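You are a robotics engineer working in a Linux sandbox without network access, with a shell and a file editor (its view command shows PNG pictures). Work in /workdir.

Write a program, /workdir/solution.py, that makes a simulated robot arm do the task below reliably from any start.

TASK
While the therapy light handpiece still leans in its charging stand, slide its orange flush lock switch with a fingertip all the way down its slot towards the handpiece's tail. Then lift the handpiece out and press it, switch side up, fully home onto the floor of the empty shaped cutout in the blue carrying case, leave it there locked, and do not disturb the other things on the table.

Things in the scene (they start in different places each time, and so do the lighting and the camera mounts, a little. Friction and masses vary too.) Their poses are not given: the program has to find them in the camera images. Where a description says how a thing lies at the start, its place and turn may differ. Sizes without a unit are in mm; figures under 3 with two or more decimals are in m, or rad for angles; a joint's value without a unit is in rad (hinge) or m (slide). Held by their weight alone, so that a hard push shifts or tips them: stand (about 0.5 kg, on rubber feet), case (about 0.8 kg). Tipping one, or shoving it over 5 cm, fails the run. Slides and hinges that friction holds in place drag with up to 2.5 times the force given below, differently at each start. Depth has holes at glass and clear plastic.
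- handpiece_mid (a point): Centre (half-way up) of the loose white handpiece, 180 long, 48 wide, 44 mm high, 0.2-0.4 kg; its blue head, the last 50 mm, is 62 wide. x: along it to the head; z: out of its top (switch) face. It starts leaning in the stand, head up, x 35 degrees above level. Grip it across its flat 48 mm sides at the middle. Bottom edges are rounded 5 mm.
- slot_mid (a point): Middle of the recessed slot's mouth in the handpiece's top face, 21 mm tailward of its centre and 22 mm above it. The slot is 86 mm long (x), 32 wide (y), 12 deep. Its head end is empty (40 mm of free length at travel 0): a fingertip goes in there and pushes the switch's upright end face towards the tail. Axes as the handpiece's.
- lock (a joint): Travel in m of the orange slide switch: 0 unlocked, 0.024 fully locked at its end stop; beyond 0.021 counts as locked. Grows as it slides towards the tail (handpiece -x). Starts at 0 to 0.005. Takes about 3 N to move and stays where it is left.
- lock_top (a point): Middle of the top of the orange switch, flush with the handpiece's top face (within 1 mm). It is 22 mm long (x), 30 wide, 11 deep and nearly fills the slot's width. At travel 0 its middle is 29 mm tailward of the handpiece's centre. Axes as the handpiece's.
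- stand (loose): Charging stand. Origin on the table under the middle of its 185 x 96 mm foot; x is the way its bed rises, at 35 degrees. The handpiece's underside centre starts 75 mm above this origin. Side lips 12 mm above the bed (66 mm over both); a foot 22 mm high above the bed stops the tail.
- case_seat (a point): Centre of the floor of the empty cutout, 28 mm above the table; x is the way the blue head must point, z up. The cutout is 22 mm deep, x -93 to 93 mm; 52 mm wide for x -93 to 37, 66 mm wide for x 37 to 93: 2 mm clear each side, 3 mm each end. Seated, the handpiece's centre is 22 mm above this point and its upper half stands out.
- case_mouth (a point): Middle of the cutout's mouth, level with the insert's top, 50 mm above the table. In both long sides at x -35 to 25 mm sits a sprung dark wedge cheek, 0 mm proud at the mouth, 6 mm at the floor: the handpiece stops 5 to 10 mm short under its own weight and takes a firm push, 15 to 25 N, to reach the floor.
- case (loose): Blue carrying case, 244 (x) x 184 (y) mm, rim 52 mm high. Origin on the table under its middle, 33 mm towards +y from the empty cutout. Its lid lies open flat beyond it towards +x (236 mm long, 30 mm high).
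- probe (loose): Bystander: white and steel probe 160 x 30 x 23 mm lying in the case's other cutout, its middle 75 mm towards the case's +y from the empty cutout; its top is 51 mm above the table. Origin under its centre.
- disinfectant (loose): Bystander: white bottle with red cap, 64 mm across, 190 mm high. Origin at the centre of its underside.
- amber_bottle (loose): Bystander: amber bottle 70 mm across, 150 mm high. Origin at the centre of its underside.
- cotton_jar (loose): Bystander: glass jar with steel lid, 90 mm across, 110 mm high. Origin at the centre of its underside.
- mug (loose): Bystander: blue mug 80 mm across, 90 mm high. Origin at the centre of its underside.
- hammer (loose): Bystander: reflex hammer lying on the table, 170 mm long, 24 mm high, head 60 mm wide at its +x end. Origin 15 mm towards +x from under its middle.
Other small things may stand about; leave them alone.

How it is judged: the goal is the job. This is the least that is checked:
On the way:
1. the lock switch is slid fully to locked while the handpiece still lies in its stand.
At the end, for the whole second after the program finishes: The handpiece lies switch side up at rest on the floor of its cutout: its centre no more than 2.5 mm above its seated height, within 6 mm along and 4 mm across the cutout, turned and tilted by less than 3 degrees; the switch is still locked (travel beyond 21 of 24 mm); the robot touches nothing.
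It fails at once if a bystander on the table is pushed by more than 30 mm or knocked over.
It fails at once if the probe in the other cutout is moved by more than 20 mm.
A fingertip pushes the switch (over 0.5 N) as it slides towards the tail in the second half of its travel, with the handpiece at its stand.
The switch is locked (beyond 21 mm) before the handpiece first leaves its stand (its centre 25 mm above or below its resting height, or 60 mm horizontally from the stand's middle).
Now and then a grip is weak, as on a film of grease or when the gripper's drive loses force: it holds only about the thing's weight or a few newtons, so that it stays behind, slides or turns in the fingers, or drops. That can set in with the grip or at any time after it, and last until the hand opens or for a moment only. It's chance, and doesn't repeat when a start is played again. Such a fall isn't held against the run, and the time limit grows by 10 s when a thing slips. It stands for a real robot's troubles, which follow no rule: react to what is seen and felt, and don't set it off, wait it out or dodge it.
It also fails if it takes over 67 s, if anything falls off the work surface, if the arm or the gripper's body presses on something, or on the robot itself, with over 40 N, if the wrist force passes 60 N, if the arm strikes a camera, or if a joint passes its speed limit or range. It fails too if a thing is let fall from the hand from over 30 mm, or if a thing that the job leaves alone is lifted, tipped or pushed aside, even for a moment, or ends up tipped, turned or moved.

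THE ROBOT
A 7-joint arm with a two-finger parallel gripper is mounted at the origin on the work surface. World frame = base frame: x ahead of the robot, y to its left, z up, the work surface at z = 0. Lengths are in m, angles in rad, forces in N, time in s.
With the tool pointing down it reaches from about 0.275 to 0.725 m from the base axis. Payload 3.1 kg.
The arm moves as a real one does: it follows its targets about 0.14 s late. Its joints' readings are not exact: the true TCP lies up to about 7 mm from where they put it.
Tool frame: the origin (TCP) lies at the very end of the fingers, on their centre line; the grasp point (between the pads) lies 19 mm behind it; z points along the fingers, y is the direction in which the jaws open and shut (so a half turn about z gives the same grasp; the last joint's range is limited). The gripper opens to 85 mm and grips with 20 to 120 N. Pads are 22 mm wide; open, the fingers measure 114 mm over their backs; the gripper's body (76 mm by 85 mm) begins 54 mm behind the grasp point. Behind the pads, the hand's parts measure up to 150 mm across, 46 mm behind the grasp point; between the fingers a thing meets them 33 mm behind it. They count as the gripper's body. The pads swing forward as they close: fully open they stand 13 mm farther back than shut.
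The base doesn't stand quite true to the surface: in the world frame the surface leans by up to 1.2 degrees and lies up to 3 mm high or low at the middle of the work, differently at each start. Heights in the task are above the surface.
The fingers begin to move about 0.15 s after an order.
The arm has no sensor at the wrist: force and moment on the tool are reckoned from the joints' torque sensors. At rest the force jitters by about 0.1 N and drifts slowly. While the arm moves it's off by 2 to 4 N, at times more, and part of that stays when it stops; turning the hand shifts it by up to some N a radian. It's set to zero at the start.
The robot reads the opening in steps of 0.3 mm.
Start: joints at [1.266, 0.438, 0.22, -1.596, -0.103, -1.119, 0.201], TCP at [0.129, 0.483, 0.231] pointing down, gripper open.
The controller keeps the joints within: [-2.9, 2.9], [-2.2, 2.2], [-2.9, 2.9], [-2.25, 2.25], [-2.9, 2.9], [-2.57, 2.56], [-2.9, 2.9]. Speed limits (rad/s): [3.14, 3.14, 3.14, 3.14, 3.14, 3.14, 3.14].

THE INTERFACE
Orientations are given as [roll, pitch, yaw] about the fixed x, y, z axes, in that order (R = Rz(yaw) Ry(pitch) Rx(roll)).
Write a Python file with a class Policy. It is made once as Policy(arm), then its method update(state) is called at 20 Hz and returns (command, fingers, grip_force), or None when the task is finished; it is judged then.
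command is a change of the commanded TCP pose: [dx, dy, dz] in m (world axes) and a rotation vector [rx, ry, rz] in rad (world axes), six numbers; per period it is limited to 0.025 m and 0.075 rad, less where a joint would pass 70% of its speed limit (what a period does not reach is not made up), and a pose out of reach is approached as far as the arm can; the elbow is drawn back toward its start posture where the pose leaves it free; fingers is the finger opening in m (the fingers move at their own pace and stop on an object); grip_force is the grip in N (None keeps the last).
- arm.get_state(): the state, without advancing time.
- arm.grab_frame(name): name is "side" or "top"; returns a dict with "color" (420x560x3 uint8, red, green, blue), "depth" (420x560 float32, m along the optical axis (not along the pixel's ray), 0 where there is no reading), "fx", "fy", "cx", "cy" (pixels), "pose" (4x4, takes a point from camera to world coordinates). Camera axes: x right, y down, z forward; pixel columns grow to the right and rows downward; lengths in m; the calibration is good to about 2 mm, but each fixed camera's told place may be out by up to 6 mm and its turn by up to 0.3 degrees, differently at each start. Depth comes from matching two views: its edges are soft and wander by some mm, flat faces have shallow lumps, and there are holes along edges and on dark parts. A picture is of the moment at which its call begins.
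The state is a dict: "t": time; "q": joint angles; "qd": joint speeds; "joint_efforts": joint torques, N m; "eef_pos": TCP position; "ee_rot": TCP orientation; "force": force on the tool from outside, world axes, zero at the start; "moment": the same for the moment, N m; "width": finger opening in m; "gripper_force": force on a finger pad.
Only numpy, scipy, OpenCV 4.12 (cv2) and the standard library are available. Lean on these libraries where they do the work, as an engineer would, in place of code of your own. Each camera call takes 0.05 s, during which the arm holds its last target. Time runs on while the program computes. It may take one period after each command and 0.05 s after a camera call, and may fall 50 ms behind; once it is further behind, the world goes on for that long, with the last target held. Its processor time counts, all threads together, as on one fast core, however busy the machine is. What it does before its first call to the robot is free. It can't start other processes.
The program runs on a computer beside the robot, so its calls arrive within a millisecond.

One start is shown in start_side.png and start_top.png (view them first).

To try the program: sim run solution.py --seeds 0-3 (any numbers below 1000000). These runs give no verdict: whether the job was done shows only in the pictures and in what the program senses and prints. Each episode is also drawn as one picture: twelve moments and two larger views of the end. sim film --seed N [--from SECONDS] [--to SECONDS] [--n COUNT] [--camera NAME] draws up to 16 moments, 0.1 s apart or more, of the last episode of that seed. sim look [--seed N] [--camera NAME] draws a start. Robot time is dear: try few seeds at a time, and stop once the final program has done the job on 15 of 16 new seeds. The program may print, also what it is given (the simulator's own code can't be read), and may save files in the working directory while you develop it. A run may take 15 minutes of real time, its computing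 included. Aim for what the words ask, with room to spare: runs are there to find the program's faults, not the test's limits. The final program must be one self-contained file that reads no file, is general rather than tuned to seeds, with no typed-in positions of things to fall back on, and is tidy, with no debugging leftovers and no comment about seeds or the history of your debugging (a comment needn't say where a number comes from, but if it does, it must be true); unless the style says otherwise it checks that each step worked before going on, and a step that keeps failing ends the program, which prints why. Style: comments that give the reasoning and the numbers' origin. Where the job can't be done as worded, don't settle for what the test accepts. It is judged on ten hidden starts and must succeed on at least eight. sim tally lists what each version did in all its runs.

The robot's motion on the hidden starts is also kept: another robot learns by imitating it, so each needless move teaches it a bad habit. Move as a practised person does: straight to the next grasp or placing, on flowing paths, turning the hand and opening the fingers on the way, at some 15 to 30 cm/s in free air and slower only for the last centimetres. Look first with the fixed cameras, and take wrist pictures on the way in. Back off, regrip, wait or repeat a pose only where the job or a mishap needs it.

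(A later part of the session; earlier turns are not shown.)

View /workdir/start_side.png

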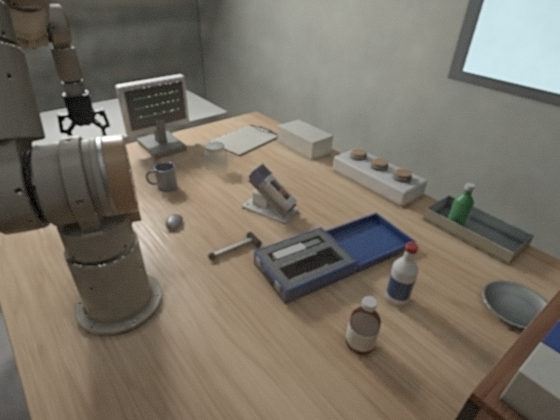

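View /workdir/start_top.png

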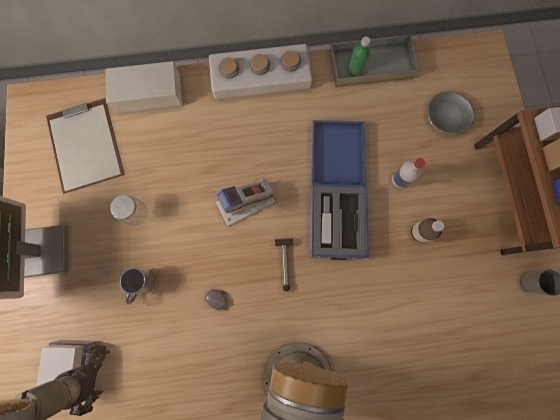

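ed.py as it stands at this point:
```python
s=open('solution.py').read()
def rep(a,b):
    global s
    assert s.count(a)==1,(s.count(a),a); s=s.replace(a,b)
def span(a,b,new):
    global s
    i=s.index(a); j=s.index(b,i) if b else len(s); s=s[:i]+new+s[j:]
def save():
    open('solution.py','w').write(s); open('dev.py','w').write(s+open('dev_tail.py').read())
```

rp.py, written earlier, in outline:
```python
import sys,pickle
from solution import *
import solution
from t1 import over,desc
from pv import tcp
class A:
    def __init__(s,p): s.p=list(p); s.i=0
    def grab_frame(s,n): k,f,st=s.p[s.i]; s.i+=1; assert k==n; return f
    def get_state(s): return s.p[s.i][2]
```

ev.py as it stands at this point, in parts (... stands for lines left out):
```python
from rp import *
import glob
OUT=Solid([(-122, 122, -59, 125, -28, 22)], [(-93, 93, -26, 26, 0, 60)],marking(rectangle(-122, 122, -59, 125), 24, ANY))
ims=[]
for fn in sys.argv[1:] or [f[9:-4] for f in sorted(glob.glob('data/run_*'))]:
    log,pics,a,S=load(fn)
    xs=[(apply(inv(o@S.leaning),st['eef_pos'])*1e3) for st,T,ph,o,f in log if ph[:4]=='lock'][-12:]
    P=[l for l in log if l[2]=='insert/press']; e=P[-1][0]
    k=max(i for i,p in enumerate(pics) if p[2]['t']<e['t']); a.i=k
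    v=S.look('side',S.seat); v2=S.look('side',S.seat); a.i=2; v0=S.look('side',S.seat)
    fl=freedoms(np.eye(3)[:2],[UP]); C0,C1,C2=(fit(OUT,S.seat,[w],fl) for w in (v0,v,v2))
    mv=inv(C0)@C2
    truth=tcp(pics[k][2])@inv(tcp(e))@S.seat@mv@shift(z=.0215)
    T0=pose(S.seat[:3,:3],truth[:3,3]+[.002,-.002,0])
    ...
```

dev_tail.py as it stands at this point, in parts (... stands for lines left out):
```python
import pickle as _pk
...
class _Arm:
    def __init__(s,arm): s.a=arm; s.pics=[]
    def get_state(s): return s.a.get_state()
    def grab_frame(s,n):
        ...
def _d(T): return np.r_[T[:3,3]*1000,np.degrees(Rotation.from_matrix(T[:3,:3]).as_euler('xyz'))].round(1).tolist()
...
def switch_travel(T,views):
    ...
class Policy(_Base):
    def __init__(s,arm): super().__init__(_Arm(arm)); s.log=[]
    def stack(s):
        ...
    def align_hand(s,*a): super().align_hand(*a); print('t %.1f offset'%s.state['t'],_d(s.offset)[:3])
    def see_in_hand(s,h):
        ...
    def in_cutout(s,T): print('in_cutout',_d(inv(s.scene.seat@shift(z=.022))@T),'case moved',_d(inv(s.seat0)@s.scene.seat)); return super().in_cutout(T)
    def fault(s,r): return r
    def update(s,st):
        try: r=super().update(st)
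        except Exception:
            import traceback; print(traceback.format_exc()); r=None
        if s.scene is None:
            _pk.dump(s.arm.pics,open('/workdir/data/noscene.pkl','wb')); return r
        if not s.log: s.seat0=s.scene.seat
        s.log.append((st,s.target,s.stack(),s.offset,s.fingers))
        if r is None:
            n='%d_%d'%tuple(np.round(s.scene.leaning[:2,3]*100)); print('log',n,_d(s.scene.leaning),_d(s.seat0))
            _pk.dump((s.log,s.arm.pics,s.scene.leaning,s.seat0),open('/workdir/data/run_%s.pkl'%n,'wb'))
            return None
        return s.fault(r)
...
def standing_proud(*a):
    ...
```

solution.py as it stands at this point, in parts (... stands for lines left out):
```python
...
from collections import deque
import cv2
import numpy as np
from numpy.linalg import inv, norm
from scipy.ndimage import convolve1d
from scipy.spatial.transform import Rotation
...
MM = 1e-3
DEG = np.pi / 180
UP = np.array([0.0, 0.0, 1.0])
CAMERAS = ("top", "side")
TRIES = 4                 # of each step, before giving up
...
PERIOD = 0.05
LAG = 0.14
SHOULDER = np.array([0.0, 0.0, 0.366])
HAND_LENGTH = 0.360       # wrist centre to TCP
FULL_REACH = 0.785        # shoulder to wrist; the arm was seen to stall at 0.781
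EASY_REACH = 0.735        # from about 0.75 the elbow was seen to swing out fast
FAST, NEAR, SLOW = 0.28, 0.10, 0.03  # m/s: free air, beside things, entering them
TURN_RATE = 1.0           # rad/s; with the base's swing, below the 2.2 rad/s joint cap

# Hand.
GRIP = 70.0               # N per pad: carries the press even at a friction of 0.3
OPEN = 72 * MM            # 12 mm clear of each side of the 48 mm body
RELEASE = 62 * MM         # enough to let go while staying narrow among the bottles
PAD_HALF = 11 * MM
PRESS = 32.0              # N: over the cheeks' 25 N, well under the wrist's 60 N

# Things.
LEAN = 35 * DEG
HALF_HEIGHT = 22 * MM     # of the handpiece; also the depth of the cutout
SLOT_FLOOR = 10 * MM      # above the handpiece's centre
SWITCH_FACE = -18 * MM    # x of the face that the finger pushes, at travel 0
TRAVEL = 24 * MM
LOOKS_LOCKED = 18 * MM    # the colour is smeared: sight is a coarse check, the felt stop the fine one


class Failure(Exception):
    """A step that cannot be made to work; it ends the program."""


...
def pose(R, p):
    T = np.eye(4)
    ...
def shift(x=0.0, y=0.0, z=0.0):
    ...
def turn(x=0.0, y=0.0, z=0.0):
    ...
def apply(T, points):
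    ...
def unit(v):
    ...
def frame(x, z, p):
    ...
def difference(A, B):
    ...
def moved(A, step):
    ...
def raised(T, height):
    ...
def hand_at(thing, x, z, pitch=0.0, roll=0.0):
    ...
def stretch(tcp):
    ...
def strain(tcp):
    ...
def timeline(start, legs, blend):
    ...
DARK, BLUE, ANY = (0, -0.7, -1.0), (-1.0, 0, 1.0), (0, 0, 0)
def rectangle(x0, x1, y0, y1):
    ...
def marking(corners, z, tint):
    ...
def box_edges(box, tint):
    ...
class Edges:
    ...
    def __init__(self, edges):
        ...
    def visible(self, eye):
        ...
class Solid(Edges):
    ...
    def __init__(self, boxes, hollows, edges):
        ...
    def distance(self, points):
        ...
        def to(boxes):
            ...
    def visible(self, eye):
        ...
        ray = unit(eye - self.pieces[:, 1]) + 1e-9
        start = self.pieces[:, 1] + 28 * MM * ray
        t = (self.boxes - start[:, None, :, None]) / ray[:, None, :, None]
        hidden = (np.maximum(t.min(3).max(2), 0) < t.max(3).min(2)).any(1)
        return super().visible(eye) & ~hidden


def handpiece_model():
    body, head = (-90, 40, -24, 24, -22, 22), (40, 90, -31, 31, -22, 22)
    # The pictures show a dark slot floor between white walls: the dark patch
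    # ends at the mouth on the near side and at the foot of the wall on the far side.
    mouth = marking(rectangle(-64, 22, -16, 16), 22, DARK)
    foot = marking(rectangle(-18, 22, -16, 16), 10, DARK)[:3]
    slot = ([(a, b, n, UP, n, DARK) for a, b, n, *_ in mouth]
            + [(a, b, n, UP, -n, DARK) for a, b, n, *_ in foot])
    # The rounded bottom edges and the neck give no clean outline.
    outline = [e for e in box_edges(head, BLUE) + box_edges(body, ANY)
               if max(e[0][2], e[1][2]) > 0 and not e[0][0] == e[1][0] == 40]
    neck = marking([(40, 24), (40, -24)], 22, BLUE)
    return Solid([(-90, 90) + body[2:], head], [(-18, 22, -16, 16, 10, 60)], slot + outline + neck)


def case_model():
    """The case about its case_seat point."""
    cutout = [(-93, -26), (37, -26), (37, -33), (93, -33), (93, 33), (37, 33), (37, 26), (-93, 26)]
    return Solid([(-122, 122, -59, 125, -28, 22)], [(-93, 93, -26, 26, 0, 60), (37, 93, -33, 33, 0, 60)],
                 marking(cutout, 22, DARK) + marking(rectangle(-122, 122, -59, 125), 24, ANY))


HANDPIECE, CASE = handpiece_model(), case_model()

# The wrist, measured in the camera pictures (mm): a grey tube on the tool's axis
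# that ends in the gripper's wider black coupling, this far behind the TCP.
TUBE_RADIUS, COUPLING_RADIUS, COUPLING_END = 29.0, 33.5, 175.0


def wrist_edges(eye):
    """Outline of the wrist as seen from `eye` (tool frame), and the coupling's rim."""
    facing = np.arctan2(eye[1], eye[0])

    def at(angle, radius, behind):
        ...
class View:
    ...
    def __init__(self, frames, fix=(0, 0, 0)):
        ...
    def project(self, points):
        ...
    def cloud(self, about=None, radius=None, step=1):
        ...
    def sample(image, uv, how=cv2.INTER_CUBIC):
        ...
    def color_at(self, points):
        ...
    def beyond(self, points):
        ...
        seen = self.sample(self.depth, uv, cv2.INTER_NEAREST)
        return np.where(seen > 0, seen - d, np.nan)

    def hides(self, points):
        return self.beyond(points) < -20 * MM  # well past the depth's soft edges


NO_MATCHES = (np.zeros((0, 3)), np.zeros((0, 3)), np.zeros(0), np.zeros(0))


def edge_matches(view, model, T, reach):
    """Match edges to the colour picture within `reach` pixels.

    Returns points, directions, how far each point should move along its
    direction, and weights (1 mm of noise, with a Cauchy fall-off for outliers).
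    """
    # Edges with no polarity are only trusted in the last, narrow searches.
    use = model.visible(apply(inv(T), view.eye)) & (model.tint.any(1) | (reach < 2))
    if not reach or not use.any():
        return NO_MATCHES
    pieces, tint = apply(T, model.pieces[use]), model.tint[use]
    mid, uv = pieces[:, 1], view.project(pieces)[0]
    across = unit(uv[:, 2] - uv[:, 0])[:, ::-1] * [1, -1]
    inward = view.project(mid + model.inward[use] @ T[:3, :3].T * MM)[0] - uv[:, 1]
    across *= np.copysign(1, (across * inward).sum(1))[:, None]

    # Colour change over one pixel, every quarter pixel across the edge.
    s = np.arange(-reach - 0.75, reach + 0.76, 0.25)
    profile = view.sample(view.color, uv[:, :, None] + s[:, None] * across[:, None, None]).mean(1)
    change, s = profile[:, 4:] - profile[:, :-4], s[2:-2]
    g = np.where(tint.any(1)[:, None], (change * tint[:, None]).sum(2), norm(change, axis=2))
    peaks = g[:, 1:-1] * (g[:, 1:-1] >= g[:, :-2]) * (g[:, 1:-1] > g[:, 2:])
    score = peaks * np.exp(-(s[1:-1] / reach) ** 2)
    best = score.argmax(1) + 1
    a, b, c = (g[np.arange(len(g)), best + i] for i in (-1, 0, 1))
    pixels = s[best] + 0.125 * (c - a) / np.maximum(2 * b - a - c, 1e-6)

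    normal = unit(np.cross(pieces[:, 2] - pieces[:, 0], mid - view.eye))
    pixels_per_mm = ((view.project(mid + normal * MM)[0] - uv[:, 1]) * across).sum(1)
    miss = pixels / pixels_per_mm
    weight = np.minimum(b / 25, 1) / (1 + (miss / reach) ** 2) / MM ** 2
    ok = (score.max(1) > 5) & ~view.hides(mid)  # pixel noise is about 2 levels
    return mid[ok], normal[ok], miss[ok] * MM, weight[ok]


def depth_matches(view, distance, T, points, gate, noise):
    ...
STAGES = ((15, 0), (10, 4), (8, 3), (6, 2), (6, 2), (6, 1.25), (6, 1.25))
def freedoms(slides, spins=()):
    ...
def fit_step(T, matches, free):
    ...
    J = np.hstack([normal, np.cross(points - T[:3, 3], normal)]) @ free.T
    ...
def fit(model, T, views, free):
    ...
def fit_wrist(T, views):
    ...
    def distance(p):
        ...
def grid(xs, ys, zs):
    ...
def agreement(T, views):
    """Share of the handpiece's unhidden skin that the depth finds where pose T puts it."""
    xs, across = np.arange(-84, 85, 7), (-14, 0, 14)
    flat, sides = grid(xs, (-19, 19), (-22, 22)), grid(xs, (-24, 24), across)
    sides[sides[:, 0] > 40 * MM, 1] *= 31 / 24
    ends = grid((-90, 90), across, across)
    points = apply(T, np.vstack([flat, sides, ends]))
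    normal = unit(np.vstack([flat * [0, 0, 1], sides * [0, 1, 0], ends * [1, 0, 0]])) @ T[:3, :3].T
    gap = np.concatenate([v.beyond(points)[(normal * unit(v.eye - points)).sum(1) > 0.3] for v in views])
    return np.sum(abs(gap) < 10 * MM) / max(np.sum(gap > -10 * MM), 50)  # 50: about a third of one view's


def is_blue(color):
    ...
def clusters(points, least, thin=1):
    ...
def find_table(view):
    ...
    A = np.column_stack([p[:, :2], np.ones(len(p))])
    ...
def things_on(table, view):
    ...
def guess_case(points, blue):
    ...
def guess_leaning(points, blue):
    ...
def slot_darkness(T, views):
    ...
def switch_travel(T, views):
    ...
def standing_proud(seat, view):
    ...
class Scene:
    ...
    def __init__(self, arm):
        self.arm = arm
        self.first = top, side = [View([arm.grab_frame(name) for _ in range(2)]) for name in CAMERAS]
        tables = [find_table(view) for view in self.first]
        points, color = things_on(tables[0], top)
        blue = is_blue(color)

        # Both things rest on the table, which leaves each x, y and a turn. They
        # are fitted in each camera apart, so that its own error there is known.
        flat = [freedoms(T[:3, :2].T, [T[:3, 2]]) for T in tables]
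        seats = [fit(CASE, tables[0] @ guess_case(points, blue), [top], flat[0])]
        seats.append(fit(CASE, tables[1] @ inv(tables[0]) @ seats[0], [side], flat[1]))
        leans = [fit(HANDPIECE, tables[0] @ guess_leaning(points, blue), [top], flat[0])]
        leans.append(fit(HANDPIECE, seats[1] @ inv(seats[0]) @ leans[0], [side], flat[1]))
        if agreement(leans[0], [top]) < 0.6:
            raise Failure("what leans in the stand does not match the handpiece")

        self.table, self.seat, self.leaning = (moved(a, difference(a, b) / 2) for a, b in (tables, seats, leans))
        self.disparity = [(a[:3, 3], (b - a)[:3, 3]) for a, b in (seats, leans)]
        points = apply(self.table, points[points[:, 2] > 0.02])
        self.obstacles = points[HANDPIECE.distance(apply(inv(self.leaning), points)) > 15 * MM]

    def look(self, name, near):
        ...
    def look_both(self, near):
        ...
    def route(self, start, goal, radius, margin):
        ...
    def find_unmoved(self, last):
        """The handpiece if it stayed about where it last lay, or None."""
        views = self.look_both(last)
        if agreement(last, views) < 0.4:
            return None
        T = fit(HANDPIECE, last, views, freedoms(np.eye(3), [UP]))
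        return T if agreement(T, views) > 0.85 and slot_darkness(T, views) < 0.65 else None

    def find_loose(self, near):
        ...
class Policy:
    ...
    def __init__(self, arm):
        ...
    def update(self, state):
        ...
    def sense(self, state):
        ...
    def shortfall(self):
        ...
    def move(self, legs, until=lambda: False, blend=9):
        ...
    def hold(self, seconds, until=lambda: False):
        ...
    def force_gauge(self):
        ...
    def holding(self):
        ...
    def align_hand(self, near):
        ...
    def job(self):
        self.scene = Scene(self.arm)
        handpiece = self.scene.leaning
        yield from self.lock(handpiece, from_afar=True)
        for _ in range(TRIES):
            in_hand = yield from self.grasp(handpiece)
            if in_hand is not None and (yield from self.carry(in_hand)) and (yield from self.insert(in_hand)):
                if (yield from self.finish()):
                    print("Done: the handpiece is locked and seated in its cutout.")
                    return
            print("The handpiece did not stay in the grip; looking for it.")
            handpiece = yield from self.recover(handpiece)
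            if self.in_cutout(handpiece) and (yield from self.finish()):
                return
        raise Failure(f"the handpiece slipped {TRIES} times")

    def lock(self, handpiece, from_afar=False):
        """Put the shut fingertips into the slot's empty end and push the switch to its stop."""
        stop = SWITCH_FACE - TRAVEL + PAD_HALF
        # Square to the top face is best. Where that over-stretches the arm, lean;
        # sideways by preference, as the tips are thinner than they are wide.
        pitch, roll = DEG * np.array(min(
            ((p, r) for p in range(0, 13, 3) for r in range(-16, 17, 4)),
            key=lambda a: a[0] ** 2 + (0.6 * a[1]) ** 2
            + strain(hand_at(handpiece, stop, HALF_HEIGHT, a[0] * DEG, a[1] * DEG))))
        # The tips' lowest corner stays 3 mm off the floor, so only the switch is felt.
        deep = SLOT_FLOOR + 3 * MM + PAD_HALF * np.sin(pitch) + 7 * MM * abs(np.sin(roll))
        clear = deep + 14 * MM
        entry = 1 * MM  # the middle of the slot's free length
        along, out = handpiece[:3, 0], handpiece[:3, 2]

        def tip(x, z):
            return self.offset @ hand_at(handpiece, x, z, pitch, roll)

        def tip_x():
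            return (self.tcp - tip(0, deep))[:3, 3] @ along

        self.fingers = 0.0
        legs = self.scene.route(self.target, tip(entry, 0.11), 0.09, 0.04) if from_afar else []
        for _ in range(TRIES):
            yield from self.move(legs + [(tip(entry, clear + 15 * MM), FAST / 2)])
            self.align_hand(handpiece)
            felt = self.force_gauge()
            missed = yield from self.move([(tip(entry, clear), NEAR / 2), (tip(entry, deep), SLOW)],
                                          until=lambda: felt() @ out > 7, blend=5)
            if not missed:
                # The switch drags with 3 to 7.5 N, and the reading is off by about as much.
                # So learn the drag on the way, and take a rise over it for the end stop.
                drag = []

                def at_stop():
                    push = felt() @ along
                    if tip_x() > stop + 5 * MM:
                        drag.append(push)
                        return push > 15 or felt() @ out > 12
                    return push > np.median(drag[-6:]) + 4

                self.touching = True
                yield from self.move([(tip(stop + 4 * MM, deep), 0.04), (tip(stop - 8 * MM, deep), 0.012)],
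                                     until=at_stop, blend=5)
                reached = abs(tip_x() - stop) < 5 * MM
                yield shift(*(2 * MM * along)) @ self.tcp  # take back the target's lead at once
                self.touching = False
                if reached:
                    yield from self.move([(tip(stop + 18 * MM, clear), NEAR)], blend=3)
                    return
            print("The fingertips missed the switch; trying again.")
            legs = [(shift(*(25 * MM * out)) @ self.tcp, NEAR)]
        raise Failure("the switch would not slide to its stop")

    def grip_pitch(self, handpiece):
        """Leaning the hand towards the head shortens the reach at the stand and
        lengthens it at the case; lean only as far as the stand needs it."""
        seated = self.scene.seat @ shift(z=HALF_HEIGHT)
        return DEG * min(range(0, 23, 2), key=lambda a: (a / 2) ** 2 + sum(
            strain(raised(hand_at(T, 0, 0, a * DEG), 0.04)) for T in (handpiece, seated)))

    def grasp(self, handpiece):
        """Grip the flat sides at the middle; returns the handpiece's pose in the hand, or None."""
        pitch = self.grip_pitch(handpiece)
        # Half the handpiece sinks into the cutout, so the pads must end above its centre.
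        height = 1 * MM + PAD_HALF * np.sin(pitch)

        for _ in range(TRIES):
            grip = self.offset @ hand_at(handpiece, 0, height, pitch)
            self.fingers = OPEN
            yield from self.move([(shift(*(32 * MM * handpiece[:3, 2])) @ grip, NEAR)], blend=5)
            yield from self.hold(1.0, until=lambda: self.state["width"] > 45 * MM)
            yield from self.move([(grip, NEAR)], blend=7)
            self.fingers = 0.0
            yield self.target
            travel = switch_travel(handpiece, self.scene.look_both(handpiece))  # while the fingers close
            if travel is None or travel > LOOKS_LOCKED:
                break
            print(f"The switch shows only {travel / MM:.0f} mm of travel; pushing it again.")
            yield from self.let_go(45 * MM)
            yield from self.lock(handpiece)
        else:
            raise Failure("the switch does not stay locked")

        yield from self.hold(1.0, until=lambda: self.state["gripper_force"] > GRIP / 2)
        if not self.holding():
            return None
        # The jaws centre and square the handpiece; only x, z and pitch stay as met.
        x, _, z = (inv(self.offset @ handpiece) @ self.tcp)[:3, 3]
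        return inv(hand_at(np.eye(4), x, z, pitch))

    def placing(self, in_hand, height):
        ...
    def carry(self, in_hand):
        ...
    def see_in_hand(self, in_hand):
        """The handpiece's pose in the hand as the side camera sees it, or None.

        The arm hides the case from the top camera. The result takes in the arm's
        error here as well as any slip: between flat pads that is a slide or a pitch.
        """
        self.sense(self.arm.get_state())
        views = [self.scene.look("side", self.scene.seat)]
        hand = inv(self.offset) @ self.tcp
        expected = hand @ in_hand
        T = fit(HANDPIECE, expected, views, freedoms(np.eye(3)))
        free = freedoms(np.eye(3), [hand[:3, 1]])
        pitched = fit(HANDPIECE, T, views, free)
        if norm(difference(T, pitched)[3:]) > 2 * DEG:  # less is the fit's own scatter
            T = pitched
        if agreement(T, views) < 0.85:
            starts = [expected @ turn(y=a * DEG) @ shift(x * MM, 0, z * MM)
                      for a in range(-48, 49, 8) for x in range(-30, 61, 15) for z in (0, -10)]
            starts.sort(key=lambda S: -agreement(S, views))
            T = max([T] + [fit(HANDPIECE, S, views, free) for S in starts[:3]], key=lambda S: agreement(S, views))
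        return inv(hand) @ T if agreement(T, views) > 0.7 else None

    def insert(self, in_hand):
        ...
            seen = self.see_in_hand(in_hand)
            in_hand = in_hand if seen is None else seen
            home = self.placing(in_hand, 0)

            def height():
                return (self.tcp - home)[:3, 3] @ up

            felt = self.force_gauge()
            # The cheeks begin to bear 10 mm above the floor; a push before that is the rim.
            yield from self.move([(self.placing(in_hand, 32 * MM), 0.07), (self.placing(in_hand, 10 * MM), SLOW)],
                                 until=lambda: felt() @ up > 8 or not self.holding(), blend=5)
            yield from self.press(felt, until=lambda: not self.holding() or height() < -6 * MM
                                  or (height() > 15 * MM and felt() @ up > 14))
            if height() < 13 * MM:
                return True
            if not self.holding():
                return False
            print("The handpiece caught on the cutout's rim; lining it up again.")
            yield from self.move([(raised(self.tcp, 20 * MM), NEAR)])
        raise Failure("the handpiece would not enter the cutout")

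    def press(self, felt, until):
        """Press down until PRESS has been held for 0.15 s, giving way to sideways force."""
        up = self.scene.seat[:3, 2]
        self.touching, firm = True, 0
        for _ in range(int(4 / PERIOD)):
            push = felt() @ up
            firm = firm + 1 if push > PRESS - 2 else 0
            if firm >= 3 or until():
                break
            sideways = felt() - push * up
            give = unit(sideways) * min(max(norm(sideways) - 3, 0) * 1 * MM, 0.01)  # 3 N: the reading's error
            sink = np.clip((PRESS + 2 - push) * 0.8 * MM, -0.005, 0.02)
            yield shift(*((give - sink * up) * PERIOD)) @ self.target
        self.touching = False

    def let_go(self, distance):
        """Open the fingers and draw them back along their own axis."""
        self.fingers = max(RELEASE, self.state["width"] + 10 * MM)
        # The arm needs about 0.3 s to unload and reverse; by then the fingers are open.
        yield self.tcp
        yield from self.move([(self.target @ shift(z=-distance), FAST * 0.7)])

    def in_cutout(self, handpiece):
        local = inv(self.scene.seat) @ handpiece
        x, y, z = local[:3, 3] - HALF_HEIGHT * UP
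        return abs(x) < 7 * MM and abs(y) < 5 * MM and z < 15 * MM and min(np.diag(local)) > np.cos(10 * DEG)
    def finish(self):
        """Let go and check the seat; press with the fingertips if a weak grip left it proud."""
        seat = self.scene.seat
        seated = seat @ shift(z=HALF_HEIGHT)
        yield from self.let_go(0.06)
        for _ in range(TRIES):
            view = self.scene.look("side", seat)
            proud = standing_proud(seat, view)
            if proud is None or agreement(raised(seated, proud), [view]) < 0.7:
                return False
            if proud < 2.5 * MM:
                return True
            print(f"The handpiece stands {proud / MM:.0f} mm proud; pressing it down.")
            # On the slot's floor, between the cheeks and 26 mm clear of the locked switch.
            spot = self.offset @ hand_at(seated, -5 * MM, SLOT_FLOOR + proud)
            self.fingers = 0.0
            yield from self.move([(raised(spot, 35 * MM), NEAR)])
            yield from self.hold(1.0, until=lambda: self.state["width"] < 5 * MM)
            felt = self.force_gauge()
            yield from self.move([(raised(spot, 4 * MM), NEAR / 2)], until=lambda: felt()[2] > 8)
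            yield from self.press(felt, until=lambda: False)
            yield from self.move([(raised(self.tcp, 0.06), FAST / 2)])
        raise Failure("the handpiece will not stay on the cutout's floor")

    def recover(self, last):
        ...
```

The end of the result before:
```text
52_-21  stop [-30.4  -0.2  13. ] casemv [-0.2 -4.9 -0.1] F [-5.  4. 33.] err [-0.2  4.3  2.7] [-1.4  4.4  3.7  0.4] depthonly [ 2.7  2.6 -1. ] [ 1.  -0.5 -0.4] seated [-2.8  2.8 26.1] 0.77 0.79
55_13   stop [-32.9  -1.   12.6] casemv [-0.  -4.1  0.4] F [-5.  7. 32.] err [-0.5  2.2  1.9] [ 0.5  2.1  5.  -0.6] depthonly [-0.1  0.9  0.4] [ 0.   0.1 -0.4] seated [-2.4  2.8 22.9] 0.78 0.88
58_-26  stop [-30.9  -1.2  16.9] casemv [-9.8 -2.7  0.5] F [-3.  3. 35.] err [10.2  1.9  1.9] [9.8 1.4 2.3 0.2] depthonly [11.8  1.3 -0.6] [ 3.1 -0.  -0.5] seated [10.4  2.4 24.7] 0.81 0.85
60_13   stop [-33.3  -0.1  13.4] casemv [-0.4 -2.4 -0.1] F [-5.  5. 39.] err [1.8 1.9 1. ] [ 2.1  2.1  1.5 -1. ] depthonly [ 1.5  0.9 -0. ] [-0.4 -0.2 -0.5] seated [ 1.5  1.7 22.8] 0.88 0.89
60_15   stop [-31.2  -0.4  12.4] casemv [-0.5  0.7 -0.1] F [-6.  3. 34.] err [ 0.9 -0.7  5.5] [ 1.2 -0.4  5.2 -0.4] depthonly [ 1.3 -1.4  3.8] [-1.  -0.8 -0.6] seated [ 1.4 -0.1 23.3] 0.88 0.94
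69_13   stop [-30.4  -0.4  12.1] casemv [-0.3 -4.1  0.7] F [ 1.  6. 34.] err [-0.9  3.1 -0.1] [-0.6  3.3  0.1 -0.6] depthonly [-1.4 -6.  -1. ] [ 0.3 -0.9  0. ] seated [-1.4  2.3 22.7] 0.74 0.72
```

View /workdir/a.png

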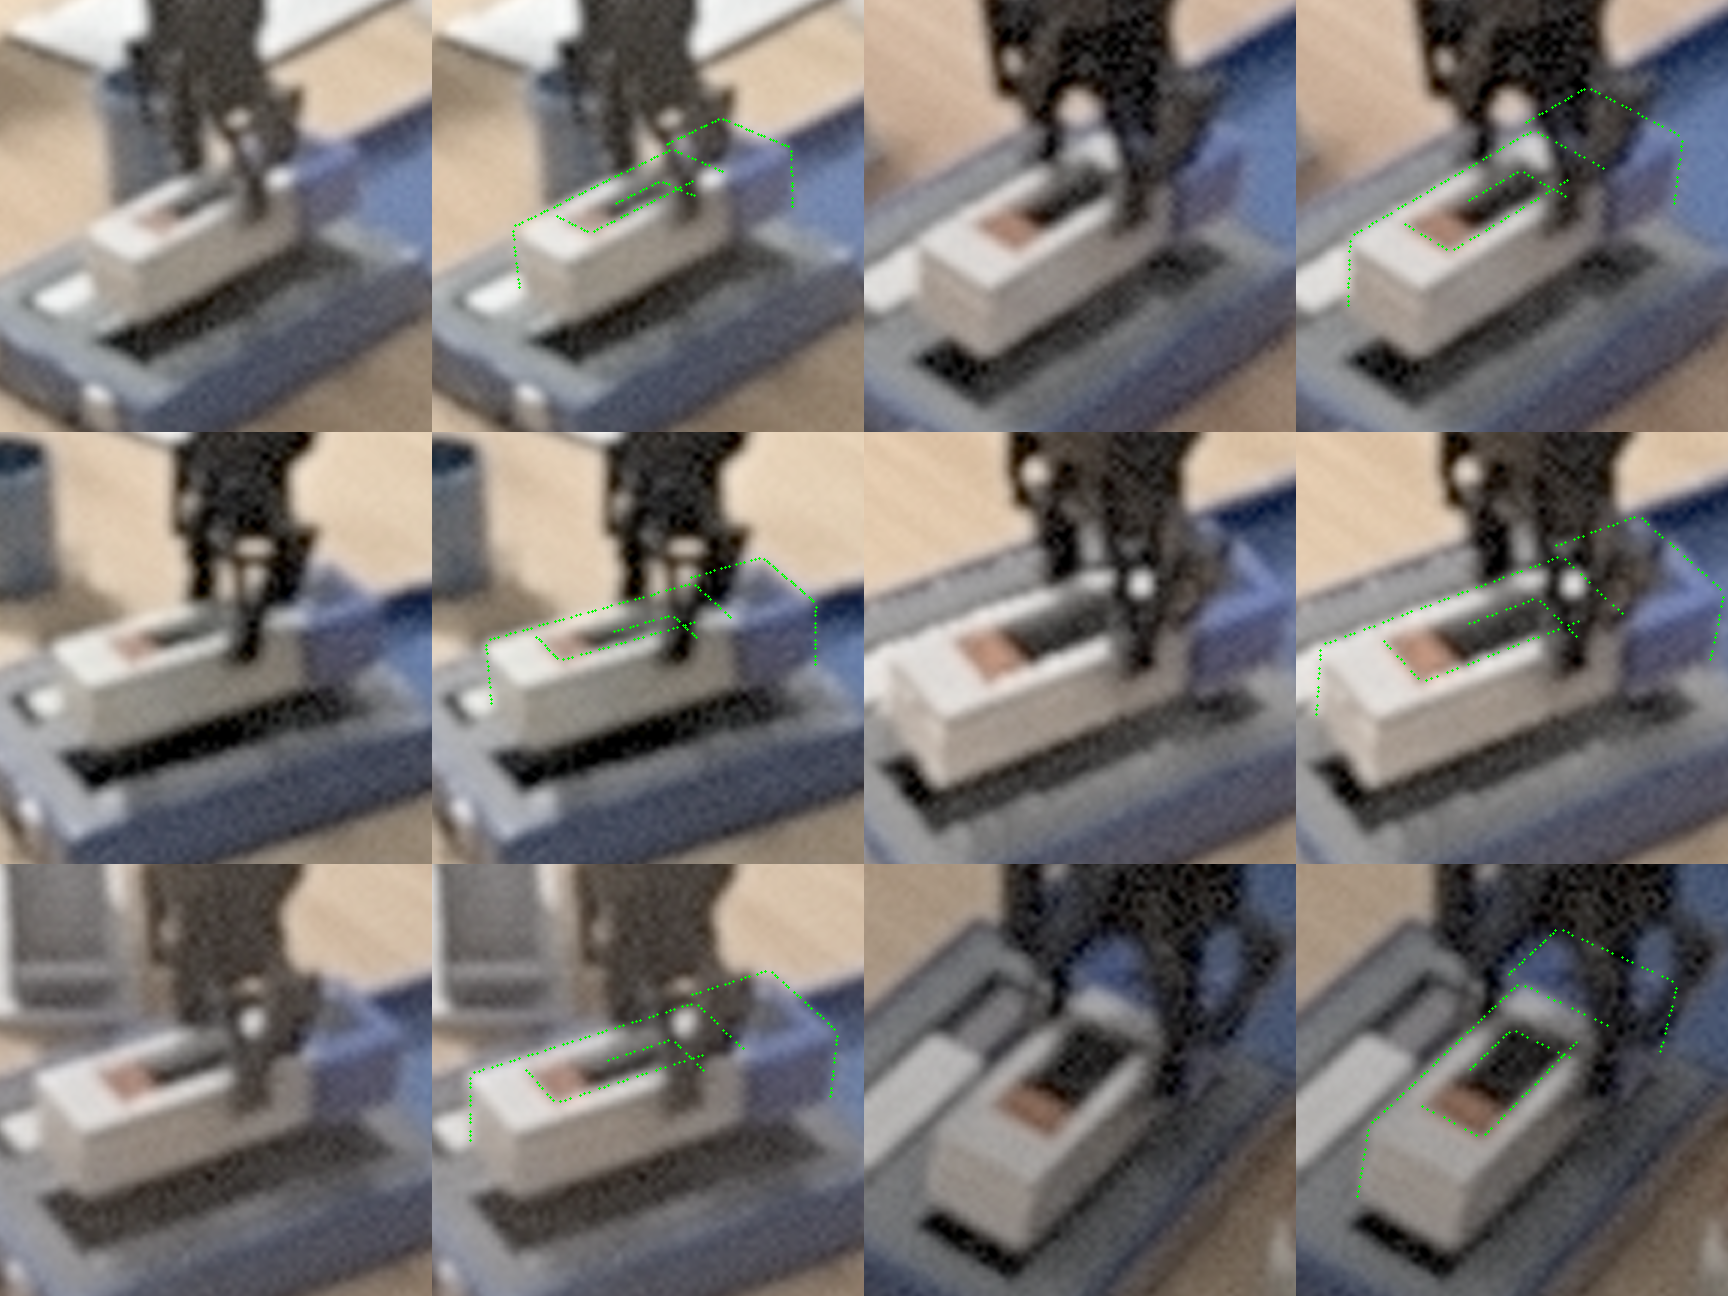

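```bash
cd /workdir; python3 - <<'E'
from ed import *
span("def handpiece_model","def case_model",'''def handpiece_model(leaning):
    """The handpiece as it leans in its stand at the start, or locked and in full view."""
    # The bottom edges' 5 mm rounding pulls the outline in by about 1.5 mm each way.
    def outline(x0, x1, half, tint):
        upper = [e for e in box_edges((x0, x1, -half, half, -17, 22), tint) if e[1][2] > 0]
        lower = [e for e in box_edges((x0 + 1.5, x1 - 1.5, 1.5 - half, half - 1.5, -20.5, 22), tint) if e[1][2] < 0]
        return [e for e in upper + ([] if leaning else lower) if max(abs(e[0][0] - 40), abs(e[1][0] - 40)) > 2]

    # The pictures show a dark slot floor between white walls: the dark patch
    # ends at the mouth on the near side and at the foot of the wall on the far side.
    free = -18 if leaning else -42
    mouth = marking(rectangle(-64, 22, -16, 16), 22, DARK)
    foot = marking(rectangle(free, 22, -16, 16), 10, DARK)[:3]
    slot = ([(a, b, n, UP, n, DARK) for a, b, n, *_ in mouth]
            + [(a, b, n, UP, -n, DARK) for a, b, n, *_ in foot])
    # The top's near edges show by their shading, and balance the far ones.
    near = [(a, b, n, UP, n, ANY) for a, b, n, *_ in marking(rectangle(-90, 40, -24, 24), 22, ANY) if n[0] > -0.5]
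    neck = marking([(40, 24), (40, -24)], 22, BLUE)
    return Solid([(-90, 90, -24, 24, -22, 22), (40, 90, -31, 31, -22, 22)], [(free, 22, -16, 16, 10, 60)],
                 outline(-90, 40, 24, ANY) + outline(40, 90, 31, BLUE) + slot + near + neck)


''')
rep("HANDPIECE, CASE = handpiece_model(), case_model()","LEANING, HANDPIECE, CASE = handpiece_model(True), handpiece_model(False), case_model()")
rep("[fit(HANDPIECE, tables[0]","[fit(LEANING, tables[0]")
rep("leans.append(fit(HANDPIECE","leans.append(fit(LEANING")
rep("T = fit(HANDPIECE, last,","T = fit(LEANING, last,")
rep("""    xs, across = np.arange(-84, 85, 7), (-14, 0, 14)
    flat, sides = grid(xs, (-19, 19), (-22, 22)), grid(xs, (-24, 24), across)
""","""    xs, across = np.arange(-81, 82, 6), (-9, 0, 9)  # away from the depth's soft edges
    flat, sides = grid(xs, across, (-22, 22)), grid(xs, (-24, 24), across)
    flat = flat[(flat[:, 2] < 0) | (abs(flat[:, 0] + 10 * MM) > 34 * MM)]  # not over the open slot
""")
rep("29.0, 33.5, 175.0","29.0, 33.5, 177.0")
rep("    change, s = profile","    profile = GAM(profile)\n    change, s = profile")
rep("NO_MATCHES = ","GAM=lambda p:p\nNO_MATCHES = ")
save()
E
cat > ev.py <<'E'
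from rp import *
import glob
from scipy.optimize import minimize
def casemove(S,v,v2):
    Ps=[grid(np.arange(x,x+40,3),np.arange(-72,-46,1),[23]) for x in(-120,-80,-40,0,40,80)]+[grid(np.arange(-135,-110,1),np.arange(y,y+40,3),[23]) for y in (-60,-20,20,60,100)]
    def z(c): c=c-c.mean(0); return c/norm(c)
    A=[z(v.color_at(apply(S.seat,P))) for P in Ps]
    M=lambda x:shift(x[0]*MM,x[1]*MM)@turn(z=x[2]*DEG/2)
    r=minimize(lambda x:-sum((a*z(v2.color_at(apply(S.seat@M(x),P)))).sum() for a,P in zip(A,Ps)),np.zeros(3),method='Nelder-Mead',options=dict(initial_simplex=np.vstack([np.zeros(3),-2*np.eye(3)]),xatol=.05))
    return M(r.x)
def lin(p):
    m=p.mean((1,2),keepdims=True)+1; return p*p/(2*m)
ims=[];E=[]
for fn in sys.argv[1:] or [f[9:-4] for f in sorted(glob.glob('data/run_*'))]:
  for g in ((lambda p:p,lin) if hasattr(solution,'GAM') else (None,)):
    if g: solution.GAM=g
    log,pics,a,S=load(fn)
    xs=[(apply(inv(o@S.leaning),st['eef_pos'])*1e3) for st,T,ph,o,f in log if ph[:4]=='lock'][-12:]
    P=[l for l in log if l[2]=='insert/press']
    if not P: continue
    e=P[-1][0]
    k=max(i for i,p in enumerate(pics) if p[2]['t']<e['t']); a.i=k
    v=S.look('side',S.seat); v2=S.look('side',S.seat); a.i=2; v0=S.look('side',S.seat)
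    mv=casemove(S,v,v2)
    truth=tcp(pics[k][2])@inv(tcp(e))@S.seat@mv@shift(z=.0215)
    T0=pose(S.seat[:3,:3],truth[:3,3]+[.002,-.002,0])
    T1=fit(HANDPIECE,T0,[v],freedoms(np.eye(3))); T2=fit(HANDPIECE,T1,[v],freedoms(np.eye(3),[T1[:3,1]]))
    Ts=fit(HANDPIECE,raised(S.seat,.022),[v2],freedoms(np.eye(3)))
    W=fit_wrist(tcp(pics[k][2]),[v])
    print(fn.ljust(9),'stop',min(xs,key=lambda x:x[0]).round(1)[0],'casemv',desc(mv)[[0,1,5]],'F',(S.seat[:3,:3].T@(e['force']-pics[k][2]['force'])).round(0),'err',desc(inv(truth)@T1)[:3],desc(inv(truth)@T2)[[0,1,2,4]],'wristy',desc(inv(truth)@W)[1],'seated',desc(inv(S.seat@mv)@Ts)[:3],round(agreement(T1,[v]),2),round(agreement(raised(S.seat,.022),[v2]),2))
    ims+=[over(v,[(HANDPIECE,T1)],T1[:3,3],36,6)]
ims+=[ims[0]*0]*(-len(ims)%4)
cv2.imwrite('a.png',np.vstack([np.hstack(ims[i:i+4]) for i in range(0,len(ims),4)][:4]))
E
python3 ev.py
```

```text
52_-21    stop -30.4 casemv [-1.  -4.6 -0.1] F [-5.  4. 33.] err [0.  3.3 3.4] [-0.3  3.9  5.1 -1.2] wristy -0.7 seated [-3.2  2.7 26.8] 0.87 0.96
52_-21    stop -30.6 casemv [-0.9 -4.6 -0.1] F [-5.  4. 33.] err [0.4 2.  1.9] [-0.3  2.4  3.  -0.1] wristy -2.0 seated [-1.4  0.3 25.2] 0.92 0.96
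55_13     stop -32.8 casemv [-0.4 -4.2 -0.3] F [-5.  7. 32.] err [-1.   2.   1.8] [ 0.7  1.7  5.3 -1.4] wristy -0.1 seated [-2.6  2.5 22.9] 0.95 1.0
55_13     stop -32.8 casemv [-0.5 -4.3 -0.3] F [-5.  7. 32.] err [-1.6  1.5  1.3] [-0.4  1.3  2.4  1.1] wristy -0.7 seated [-2.   1.6 22.6] 0.97 1.0
58_-26    stop -31.0 casemv [-0.2 -3.   0.4] F [-3.  3. 35.] err [0.2 1.8 2. ] [-0.4  1.4  2.4  0.2] wristy -0.4 seated [ 0.4  2.7 25.5] 0.9 0.99
58_-26    stop -31.4 casemv [-0.2 -3.4  0.4] F [-3.  3. 35.] err [1.  1.1 1.1] [ 0.8  1.3  1.4 -0.9] wristy -1.0 seated [ 0.9  1.3 22.9] 0.94 0.98
60_13     stop -33.1 casemv [ 0.2 -2.8  0. ] F [-5.  5. 39.] err [0.4 1.9 1.1] [ 1.   2.   3.  -2.6] wristy -0.5 seated [ 0.4  1.6 22.8] 1.0 1.0
60_13     stop -33.0 casemv [ 0.  -2.9 -0.1] F [-5.  5. 39.] err [0.7 1.2 0.7] [ 0.7  1.4  1.1 -1. ] wristy -0.9 seated [ 0.3  1.  22.4] 1.0 1.0
60_15     stop -31.0 casemv [ 0.1 -0.5  0.1] F [-6.  3. 34.] err [-0.1 -0.2  4.4] [ 0.2 -0.2  4.5 -1. ] wristy -1.7 seated [ 0.4  0.5 23. ] 0.98 1.0
60_15     stop -30.9 casemv [ 0.1 -0.5  0.1] F [-6.  3. 34.] err [-0.8 -0.4  4.8] [-0.5 -0.4  4.9 -0.9] wristy -2.1 seated [-0.4  0.2 23.1] 0.97 1.0
69_13     stop -30.2 casemv [-0.2 -3.2  0.1] F [ 1.  6. 34.] err [-1.7  2.   0.1] [-1.2  2.2  0.6 -1.1] wristy 0.9 seated [-2.2  1.1 22.8] 0.86 0.98
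69_13     stop -30.7 casemv [-0.2 -3.1  0.1] F [ 1.  6. 34.] err [-1.5  0.5 -0.4] [-1.5  0.4  0.5 -0.7] wristy 0.6 seated [-2.3 -0.2 22.8] 0.86 1.0
```

```bash
cd /workdir; sed -i "s/n='%d_%d'%tuple(np.round(s.scene.leaning\[:2,3\]\*100))/n='%d_%d'%tuple(np.round(s.scene.leaning[:2,3]*1000))/" dev_tail.py; mkdir -p old; mv data/run_* old/; python3 - <<'E'
from ed import *
rep("    profile = GAM(profile)\n","""    # Squaring undoes the gamma, which otherwise makes bright parts look larger.
    profile = profile ** 2 / (2 * profile.mean((1, 2), keepdims=True) + 2)
""")
rep("GAM=lambda p:p\n","")
rep("PRESS = 32.0              # N: over the cheeks' 25 N, well under the wrist's 60 N","PRESS = 34.0              # N: the cheeks' 25, the weight's 4 and the reading's error")
span("    def lock(self","    def grip_pitch",'''    def lock(self, handpiece, from_afar=False):
        """Put the shut fingertips into the slot's empty end and push the switch to its stop."""
        # Square to the top face is best. Where that over-stretches the arm, lean;
        # sideways by preference, as the tips are thinner (about 14 mm) than they are wide.
        pitch, roll = DEG * np.array(min(
            ((p, r) for p in range(0, 10, 3) for r in range(-16, 17, 4)),
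            key=lambda a: a[0] ** 2 + (0.6 * a[1]) ** 2
            + strain(hand_at(handpiece, TIP_STOP, HALF_HEIGHT, a[0] * DEG, a[1] * DEG))))
        floor = SLOT_FLOOR + PAD_HALF * np.sin(pitch) + 7 * MM * abs(np.sin(roll))
        # Off the floor, so that only the switch is felt, yet well down its 11 mm face.
        deep = floor + 4.5 * MM - PAD_HALF * np.sin(pitch)
        clear = floor + 17 * MM
        out = handpiece[:3, 2]

        def tip(x, z):
            return self.offset @ hand_at(handpiece, x, z, pitch, roll)

        self.fingers = 0.0
        legs = self.scene.route(self.target, tip(TIP_ENTRY, 0.11), 0.09, 0.04) if from_afar else []
        yield from self.move(legs + [(tip(TIP_ENTRY, clear + 15 * MM), FAST / 2)])
        for _ in range(TRIES):
            self.align_hand(handpiece)
            felt = self.force_gauge()
            legs = [(tip(TIP_ENTRY, z), speed) for z, speed in
                    ((clear, NEAR / 2), (deep + 5 * MM, SLOW), (deep, SLOW / 2))]
            inside = True
            if (yield from self.move(legs, until=lambda: felt() @ out > 6, blend=5)):
                # Stopped early: on the floor if that is nearer than the top face, 12 mm above it.
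                error = (self.tcp - tip(TIP_ENTRY, floor))[:3, 3] @ out
                inside = error < 7 * MM
                if inside:
                    self.offset = shift(*(error * out)) @ self.offset
                yield shift(*(3 * MM * out)) @ self.tcp
                yield from self.hold(0.5, until=lambda: felt() @ out < 3)
            if inside and (yield from self.push_switch(tip(TIP_STOP, deep), handpiece[:3, 0], felt)):
                yield from self.move([(tip(TIP_STOP + 18 * MM, clear), NEAR)], blend=3)
                return handpiece
            print("The fingertips missed the switch; trying again.")
            deep -= 1.5 * MM * inside  # they may have slid over its top
            yield from self.move([(shift(*(20 * MM * out)) @ self.target, NEAR),
                                  (tip(TIP_ENTRY, clear + 15 * MM), NEAR)])
            nudged = self.scene.find_unmoved(handpiece)
            handpiece = handpiece if nudged is None else nudged
        raise Failure("the switch would not slide to its stop")

    def push_switch(self, end, along, felt):
        """Slide the tips tailward to about `end`; returns whether the end stop was felt there."""
        drag = [0.0]

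        def to_go():
            return (self.tcp - end)[:3, 3] @ along

        # The switch drags with 3 to 7.5 N and the reading is off by about as much,
        # so learn the drag on the way and take a rise over it for the end stop.
        def stopped():
            push = felt() @ along
            if to_go() > 6 * MM:
                drag.append(push)
                return push > 15
            return push > np.median(drag[-6:]) + 3.5

        self.touching = True
        legs = [(shift(*(4 * MM * along)) @ end, 0.04), (shift(*(-11 * MM * along)) @ end, 0.012)]
        reached = (yield from self.move(legs, until=stopped, blend=5)) and to_go() < 7 * MM
        yield shift(*(2 * MM * along)) @ self.tcp  # take back the target's lead at once
        self.touching = False
        return reached

''')
rep("LOOKS_LOCKED =","""TIP_ENTRY = 1 * MM        # x of the fingertips amid the slot's empty end,
TIP_STOP = SWITCH_FACE - TRAVEL + PAD_HALF  # and with the switch at its stop
LOOKS_LOCKED =""")
rep("LOOKS_LOCKED = 18","LOOKS_LOCKED = 17")
rep("""        handpiece = self.scene.leaning
        yield from self.lock(handpiece, from_afar=True)
""","""        handpiece = yield from self.lock(self.scene.leaning, from_afar=True)
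""")
rep("            yield from self.lock(handpiece)\n","            handpiece = yield from self.lock(handpiece)\n")
rep('self.state["width"] > 45 * MM','self.state["width"] > 32 * MM')
rep("""            yield from self.move([(grip, NEAR)], blend=7)
""","""            felt = self.force_gauge()
            if (yield from self.move([(grip, NEAR)], until=lambda: norm(felt()) > 12, blend=7)):
                return None
""")
rep("> 2 * DEG:","> 2.5 * DEG:")
rep("if agreement(T, views) < 0.85:\n            starts","if agreement(T, views) < 0.8:\n            starts")
rep("""        return inv(hand) @ T if agreement(T, views) > 0.7 else None
""","""        if agreement(T, views) < 0.7:
            return None
        # Sideways, where the fit is tightest, the wrist's axis is a second witness.
        seen, wrist = inv(hand) @ T, inv(hand) @ fit_wrist(hand, views)
        return shift(y=np.clip((wrist[1, 3] - seen[1, 3]) / 2, -2 * MM, 2 * MM)) @ seen
""")
span("            felt = self.force_gauge()\n            # The cheeks","    def let_go",'''            felt = self.force_gauge()
            # Hand over to the force control 6 mm above the mouth, while still moving.
            yield from self.move([(self.placing(in_hand, 32 * MM), 0.06), (home, SINK)], blend=5,
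                                 until=lambda: height() < 28 * MM or felt() @ up > 8 or not self.holding())
            # The cheeks bear only on the last 10 mm; what resists above 15 mm is the rim.
            yield from self.press(felt, gently=lambda: height() > 15 * MM,
                                  until=lambda: not self.holding() or height() < -6 * MM)
            if height() < 15 * MM:
                return True
            if not self.holding():
                return False
            print("The handpiece caught on the cutout's rim; lining it up again.")
            yield from self.move([(raised(self.tcp, 20 * MM), NEAR)])
        raise Failure("the handpiece would not enter the cutout")

    def press(self, felt, until, gently=lambda: False):
        """Press down to PRESS, giving way to sideways force; while `gently`, with 10 N at most."""
        up = self.scene.seat[:3, 2]
        self.touching, stuck, push = True, 0, 0.0
        for _ in range(int(5 / PERIOD)):
            rise, push = felt() @ up - push, felt() @ up
            stuck += gently() and push > 6
            # The arm lags by three periods, and the force goes on rising for as long.
            if (push > 20 and push + 3 * max(rise, 0) > PRESS and not gently()) or stuck > 12 or until():
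                break
            sideways = felt() - push * up
            give = unit(sideways) * np.clip((norm(sideways) - 3) * 2 * MM, 0, 0.01)  # 3 N: the reading's error
            if gently():
                sink = np.clip((10 - push) * 3 * MM, -2 * SINK, SINK)
            else:  # the floor is met at some 10 N/mm, so slow down as the cheeks tighten
                sink = np.clip((28 - push) * 0.7 * MM, 3.5 * MM, SINK)
            yield shift(*((give - sink * up) * PERIOD)) @ self.target
        self.touching = False

''')
rep("TURN_RATE = 1.0 ","SINK = 0.02               # m/s, into the cutout\nTURN_RATE = 1.0 ")
rep("        yield self.tcp\n        yield from self.move([(self.target @","        yield self.tcp @ shift(z=-1 * MM)\n        yield from self.move([(self.target @")
rep("""            yield from self.press(felt, until=lambda: False)
""","""            yield from self.press(felt, until=lambda: self.tcp[2, 3] < spot[2, 3] - proud - 8 * MM)
            yield raised(self.tcp, 2 * MM)
""")
rep("""            spot = self.offset @ hand_at(seated, -5 * MM, SLOT_FLOOR + proud)
            self.fingers = 0.0
            yield from self.move([(raised(spot, 35 * MM), NEAR)])
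            yield from self.hold(1.0, until=lambda: self.state["width"] < 5 * MM)
            felt = self.force_gauge()
            yield from self.move([(raised(spot, 4 * MM), NEAR / 2)], until=lambda: felt()[2] > 8)
""","""            spot = hand_at(seated, -5 * MM, SLOT_FLOOR + proud)
            self.fingers = 0.0
            yield from self.move([(raised(self.offset @ spot, 30 * MM), NEAR)])
            self.align_hand(seat)
            spot = self.offset @ spot
            felt = self.force_gauge()
            yield from self.move([(raised(spot, 5 * MM), NEAR / 2)], until=lambda: felt()[2] > 8, blend=5)
""")
save()
E
sim run dev.py --seeds 4-4 | grep -v drawn;  sim run dev.py --seeds 8-14 | grep -v drawn; python3 ev.py
```

```text
seed 4: ran (16.6 s, 0.05 s of it while the program computed)
  peaks (forces smoothed over 0.04 s; joint_speed as a share of its limit): {'wrist_N': 30.69, 'joint_speed': 0.39}
  printed:
    t 3.3 offset [0.5, 6.2, -0.1]
    travel [None, np.float64(0.02411160463042645)]
    t 11.2 inhand [-0.8, -0.0, 2.4, -180.0, 0.0, 0.0] [-6.5, -0.5, 6.0, -0.0, 0.0, -0.0]
    proud 7.259683810753592e-06
    Done: the handpiece is locked and seated in its cutout.
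    log 598_149 [598.4, 149.4, 88.7, 0.7, -34.5, 56.0] [507.0, -119.8, 25.3, -0.2, 0.7, -8.2]
1 run
seed 8: ran (16.27 s, 0.07 s of it while the program computed)
  peaks (forces smoothed over 0.04 s; joint_speed as a share of its limit): {'wrist_N': 32.35, 'joint_speed': 0.48}
  printed:
    t 3.3 offset [-4.9, 5.2, 1.3]
    travel [None, np.float64(0.02129359155804918)]
    t 10.8 inhand [-0.3, -0.0, 1.2, -180.0, 0.0, 0.0] [0.1, -2.5, 0.9, -0.0, 0.0, -0.0]
    proud 0.0009944020746733354
    Done: the handpiece is locked and seated in its cutout.
    log 544_158 [543.8, 158.3, 90.6, 0.6, -34.9, 93.4] [605.8, -176.8, 25.9, -0.2, 0.4, -3.3]
seed 9: ran (16.4 s)
  peaks (forces smoothed over 0.04 s; joint_speed as a share of its limit): {'wrist_N': 29.15, 'joint_speed': 0.51}
  printed:
    t 4.0 offset [-3.1, -1.8, -1.7]
    travel [None, None]
    t 11.6 inhand [0.1, -0.0, 1.3, -180.0, 0.0, 0.0] [3.2, 0.9, 3.1, -0.0, 0.0, -0.0]
    proud -0.0014293520153576093
    Done: the handpiece is locked and seated in its cutout.
    log 500_-58 [499.8, -58.5, 93.7, 1.0, -35.2, 120.6] [547.1, 198.9, 26.6, -0.1, 0.8, 10.7]
seed 10: ran (15.27 s, 0.07 s of it while the program computed)
  peaks (forces smoothed over 0.04 s; joint_speed as a share of its limit): {'wrist_N': 31.69, 'joint_speed': 0.49}
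  printed:
    t 3.3 offset [-2.3, 0.2, -1.3]
    travel [None, np.float64(0.022188380955567192)]
    t 10.6 inhand [-0.2, -0.0, 0.7, -180.0, 0.0, 0.0] [0.4, -2.0, 2.3, -0.0, -3.2, -0.0]
    proud 0.001308947530565898
    Done: the handpiece is locked and seated in its cutout.
    log 529_145 [529.0, 144.9, 95.8, 1.2, -35.4, 74.0] [482.4, -314.0, 26.4, 0.8, 0.8, 8.5]
seed 11: ran (18.82 s, 0.07 s of it while the program computed)
  peaks (forces smoothed over 0.04 s; joint_speed as a share of its limit): {'wrist_N': 28.44, 'joint_speed': 0.36}
  printed:
    t 3.3 offset [2.2, 4.1, -4.4]
    The fingertips missed the switch; trying again.
    t 5.3 offset [-0.4, 0.2, -1.2]
    travel [None, np.float64(0.02235494345078309)]
    t 13.1 inhand [-0.1, -0.0, 1.9, -180.0, 0.0, 0.0] [0.5, -4.2, 1.9, 0.0, 0.0, 0.0]
    proud 0.0011565333385007044
    Done: the handpiece is locked and seated in its cutout.
    log 624_229 [623.8, 228.7, 89.6, -0.7, -34.8, 66.7] [411.8, -269.5, 26.5, -0.3, -0.5, -9.3]
seed 12: ran (17.5 s)
  peaks (forces smoothed over 0.04 s; joint_speed as a share of its limit): {'wrist_N': 27.74, 'joint_speed': 0.52}
  printed:
    t 4.6 offset [1.5, -1.7, -1.5]
    travel [None, np.float64(0.022737796009634645)]
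    t 12.2 inhand [-0.9, 0.0, -1.1, -180.0, 0.0, 0.0] [1.8, 1.5, 3.6, -0.0, 0.0, 0.0]
    proud -0.000762842900383514
    Done: the handpiece is locked and seated in its cutout.
    log 620_-119 [619.8, -118.6, 97.8, -0.9, -34.4, 99.8] [560.5, 247.6, 29.1, -0.3, -0.9, -9.6]
seed 13: ran (17.86 s, 0.06 s of it while the program computed)
  peaks (forces smoothed over 0.04 s; joint_speed as a share of its limit): {'wrist_N': 28.66, 'joint_speed': 0.52}
  printed:
    t 4.8 offset [0.9, 1.9, -4.1]
    travel [None, np.float64(0.021825433934810234)]
    t 12.7 inhand [-1.0, 0.0, -1.0, -180.0, 0.0, 0.0] [7.6, 3.0, 0.6, -0.0, 0.0, 0.0]
    proud 0.00022315261480517282
    Done: the handpiece is locked and seated in its cutout.
    log 590_-154 [590.0, -154.0, 94.1, 0.6, -35.5, 102.8] [509.5, 211.6, 32.3, 0.2, 0.7, -12.6]
seed 14: ran (17.3 s, 0.05 s of it while the program computed)
  peaks (forces smoothed over 0.04 s; joint_speed as a share of its limit): {'wrist_N': 23.98, 'joint_speed': 0.54}
  printed:
    t 4.8 offset [2.4, -1.1, -1.1]
    travel [None, None]
    t 12.2 inhand [-0.0, -0.0, 2.4, -180.0, 0.0, 0.0] [10.7, 2.9, -1.2, 0.0, 0.0, -0.0]
    proud -0.0020424495417699015
    Done: the handpiece is locked and seated in its cutout.
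    log 536_-156 [535.9, -155.7, 92.1, -0.4, -34.3, 114.1] [525.1, 227.4, 23.7, -0.5, -0.5, 5.5]
7 run
500_-58   stop -30.6 casemv [ 0.  -1.2  0.3] F [-5.  1. 25.] err [2.4 1.9 2.2] [ 2.3  1.7  4.5 -1.9] wristy -0.8 seated [ 0.5  0.6 23.5] 0.97 0.99
529_145   stop -31.8 casemv [ 0.7 -1.4 -0.2] F [-2.  4. 29.] err [-2.3  1.3  2.1] [-0.2  1.   5.3 -0.1] wristy 1.0 seated [-1.   1.5 24.5] 0.99 1.0
536_-156  stop -28.5 casemv [ 0.  -1.6  0.3] F [-3.  1. 25.] err [1.  2.5 1.9] [ 1.7  2.8  2.7 -2.2] wristy -0.4 seated [-2.6  2.5 24.9] 0.9 0.96
544_158   stop -30.6 casemv [-0.1 -1.  -0.1] F [-0.  4. 32.] err [1.2 1.5 1.1] [ 2.1  1.9  1.5 -1.5] wristy 0.6 seated [ 1.   1.7 22.4] 0.95 1.0
590_-154  stop -29.8 casemv [ 0.2 -1.   0.2] F [-3. -1. 29.] err [0.8 1.7 1.7] [ 1.1  1.9  1.8 -1.1] wristy -1.3 seated [ 0.3  2.5 23.9] 0.96 0.98
598_149   stop -38.9 casemv [ 0.1  0.4 -0.1] F [-1.  2. 29.] err [ 0.9 -0.1  2.6] [ 1.   0.4  2.6 -0.7] wristy -2.7 seated [ 0.1  0.6 23.7] 0.97 1.0
620_-119  stop -31.4 casemv [ 0.3 -0.4  0.2] F [-3. -1. 29.] err [0.5 0.2 2.6] [ 0.3  0.1  2.7 -0.6] wristy 0.1 seated [ 0.9  0.8 24. ] 0.84 1.0
624_229   stop -34.1 casemv [ 0.1 -0.6 -0. ] F [-1.  2. 32.] err [0.5 0.4 1.9] [ 0.3  0.3  2.2 -0.4] wristy -1.1 seated [-0.5  0.5 23.2] 0.94 1.0
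```

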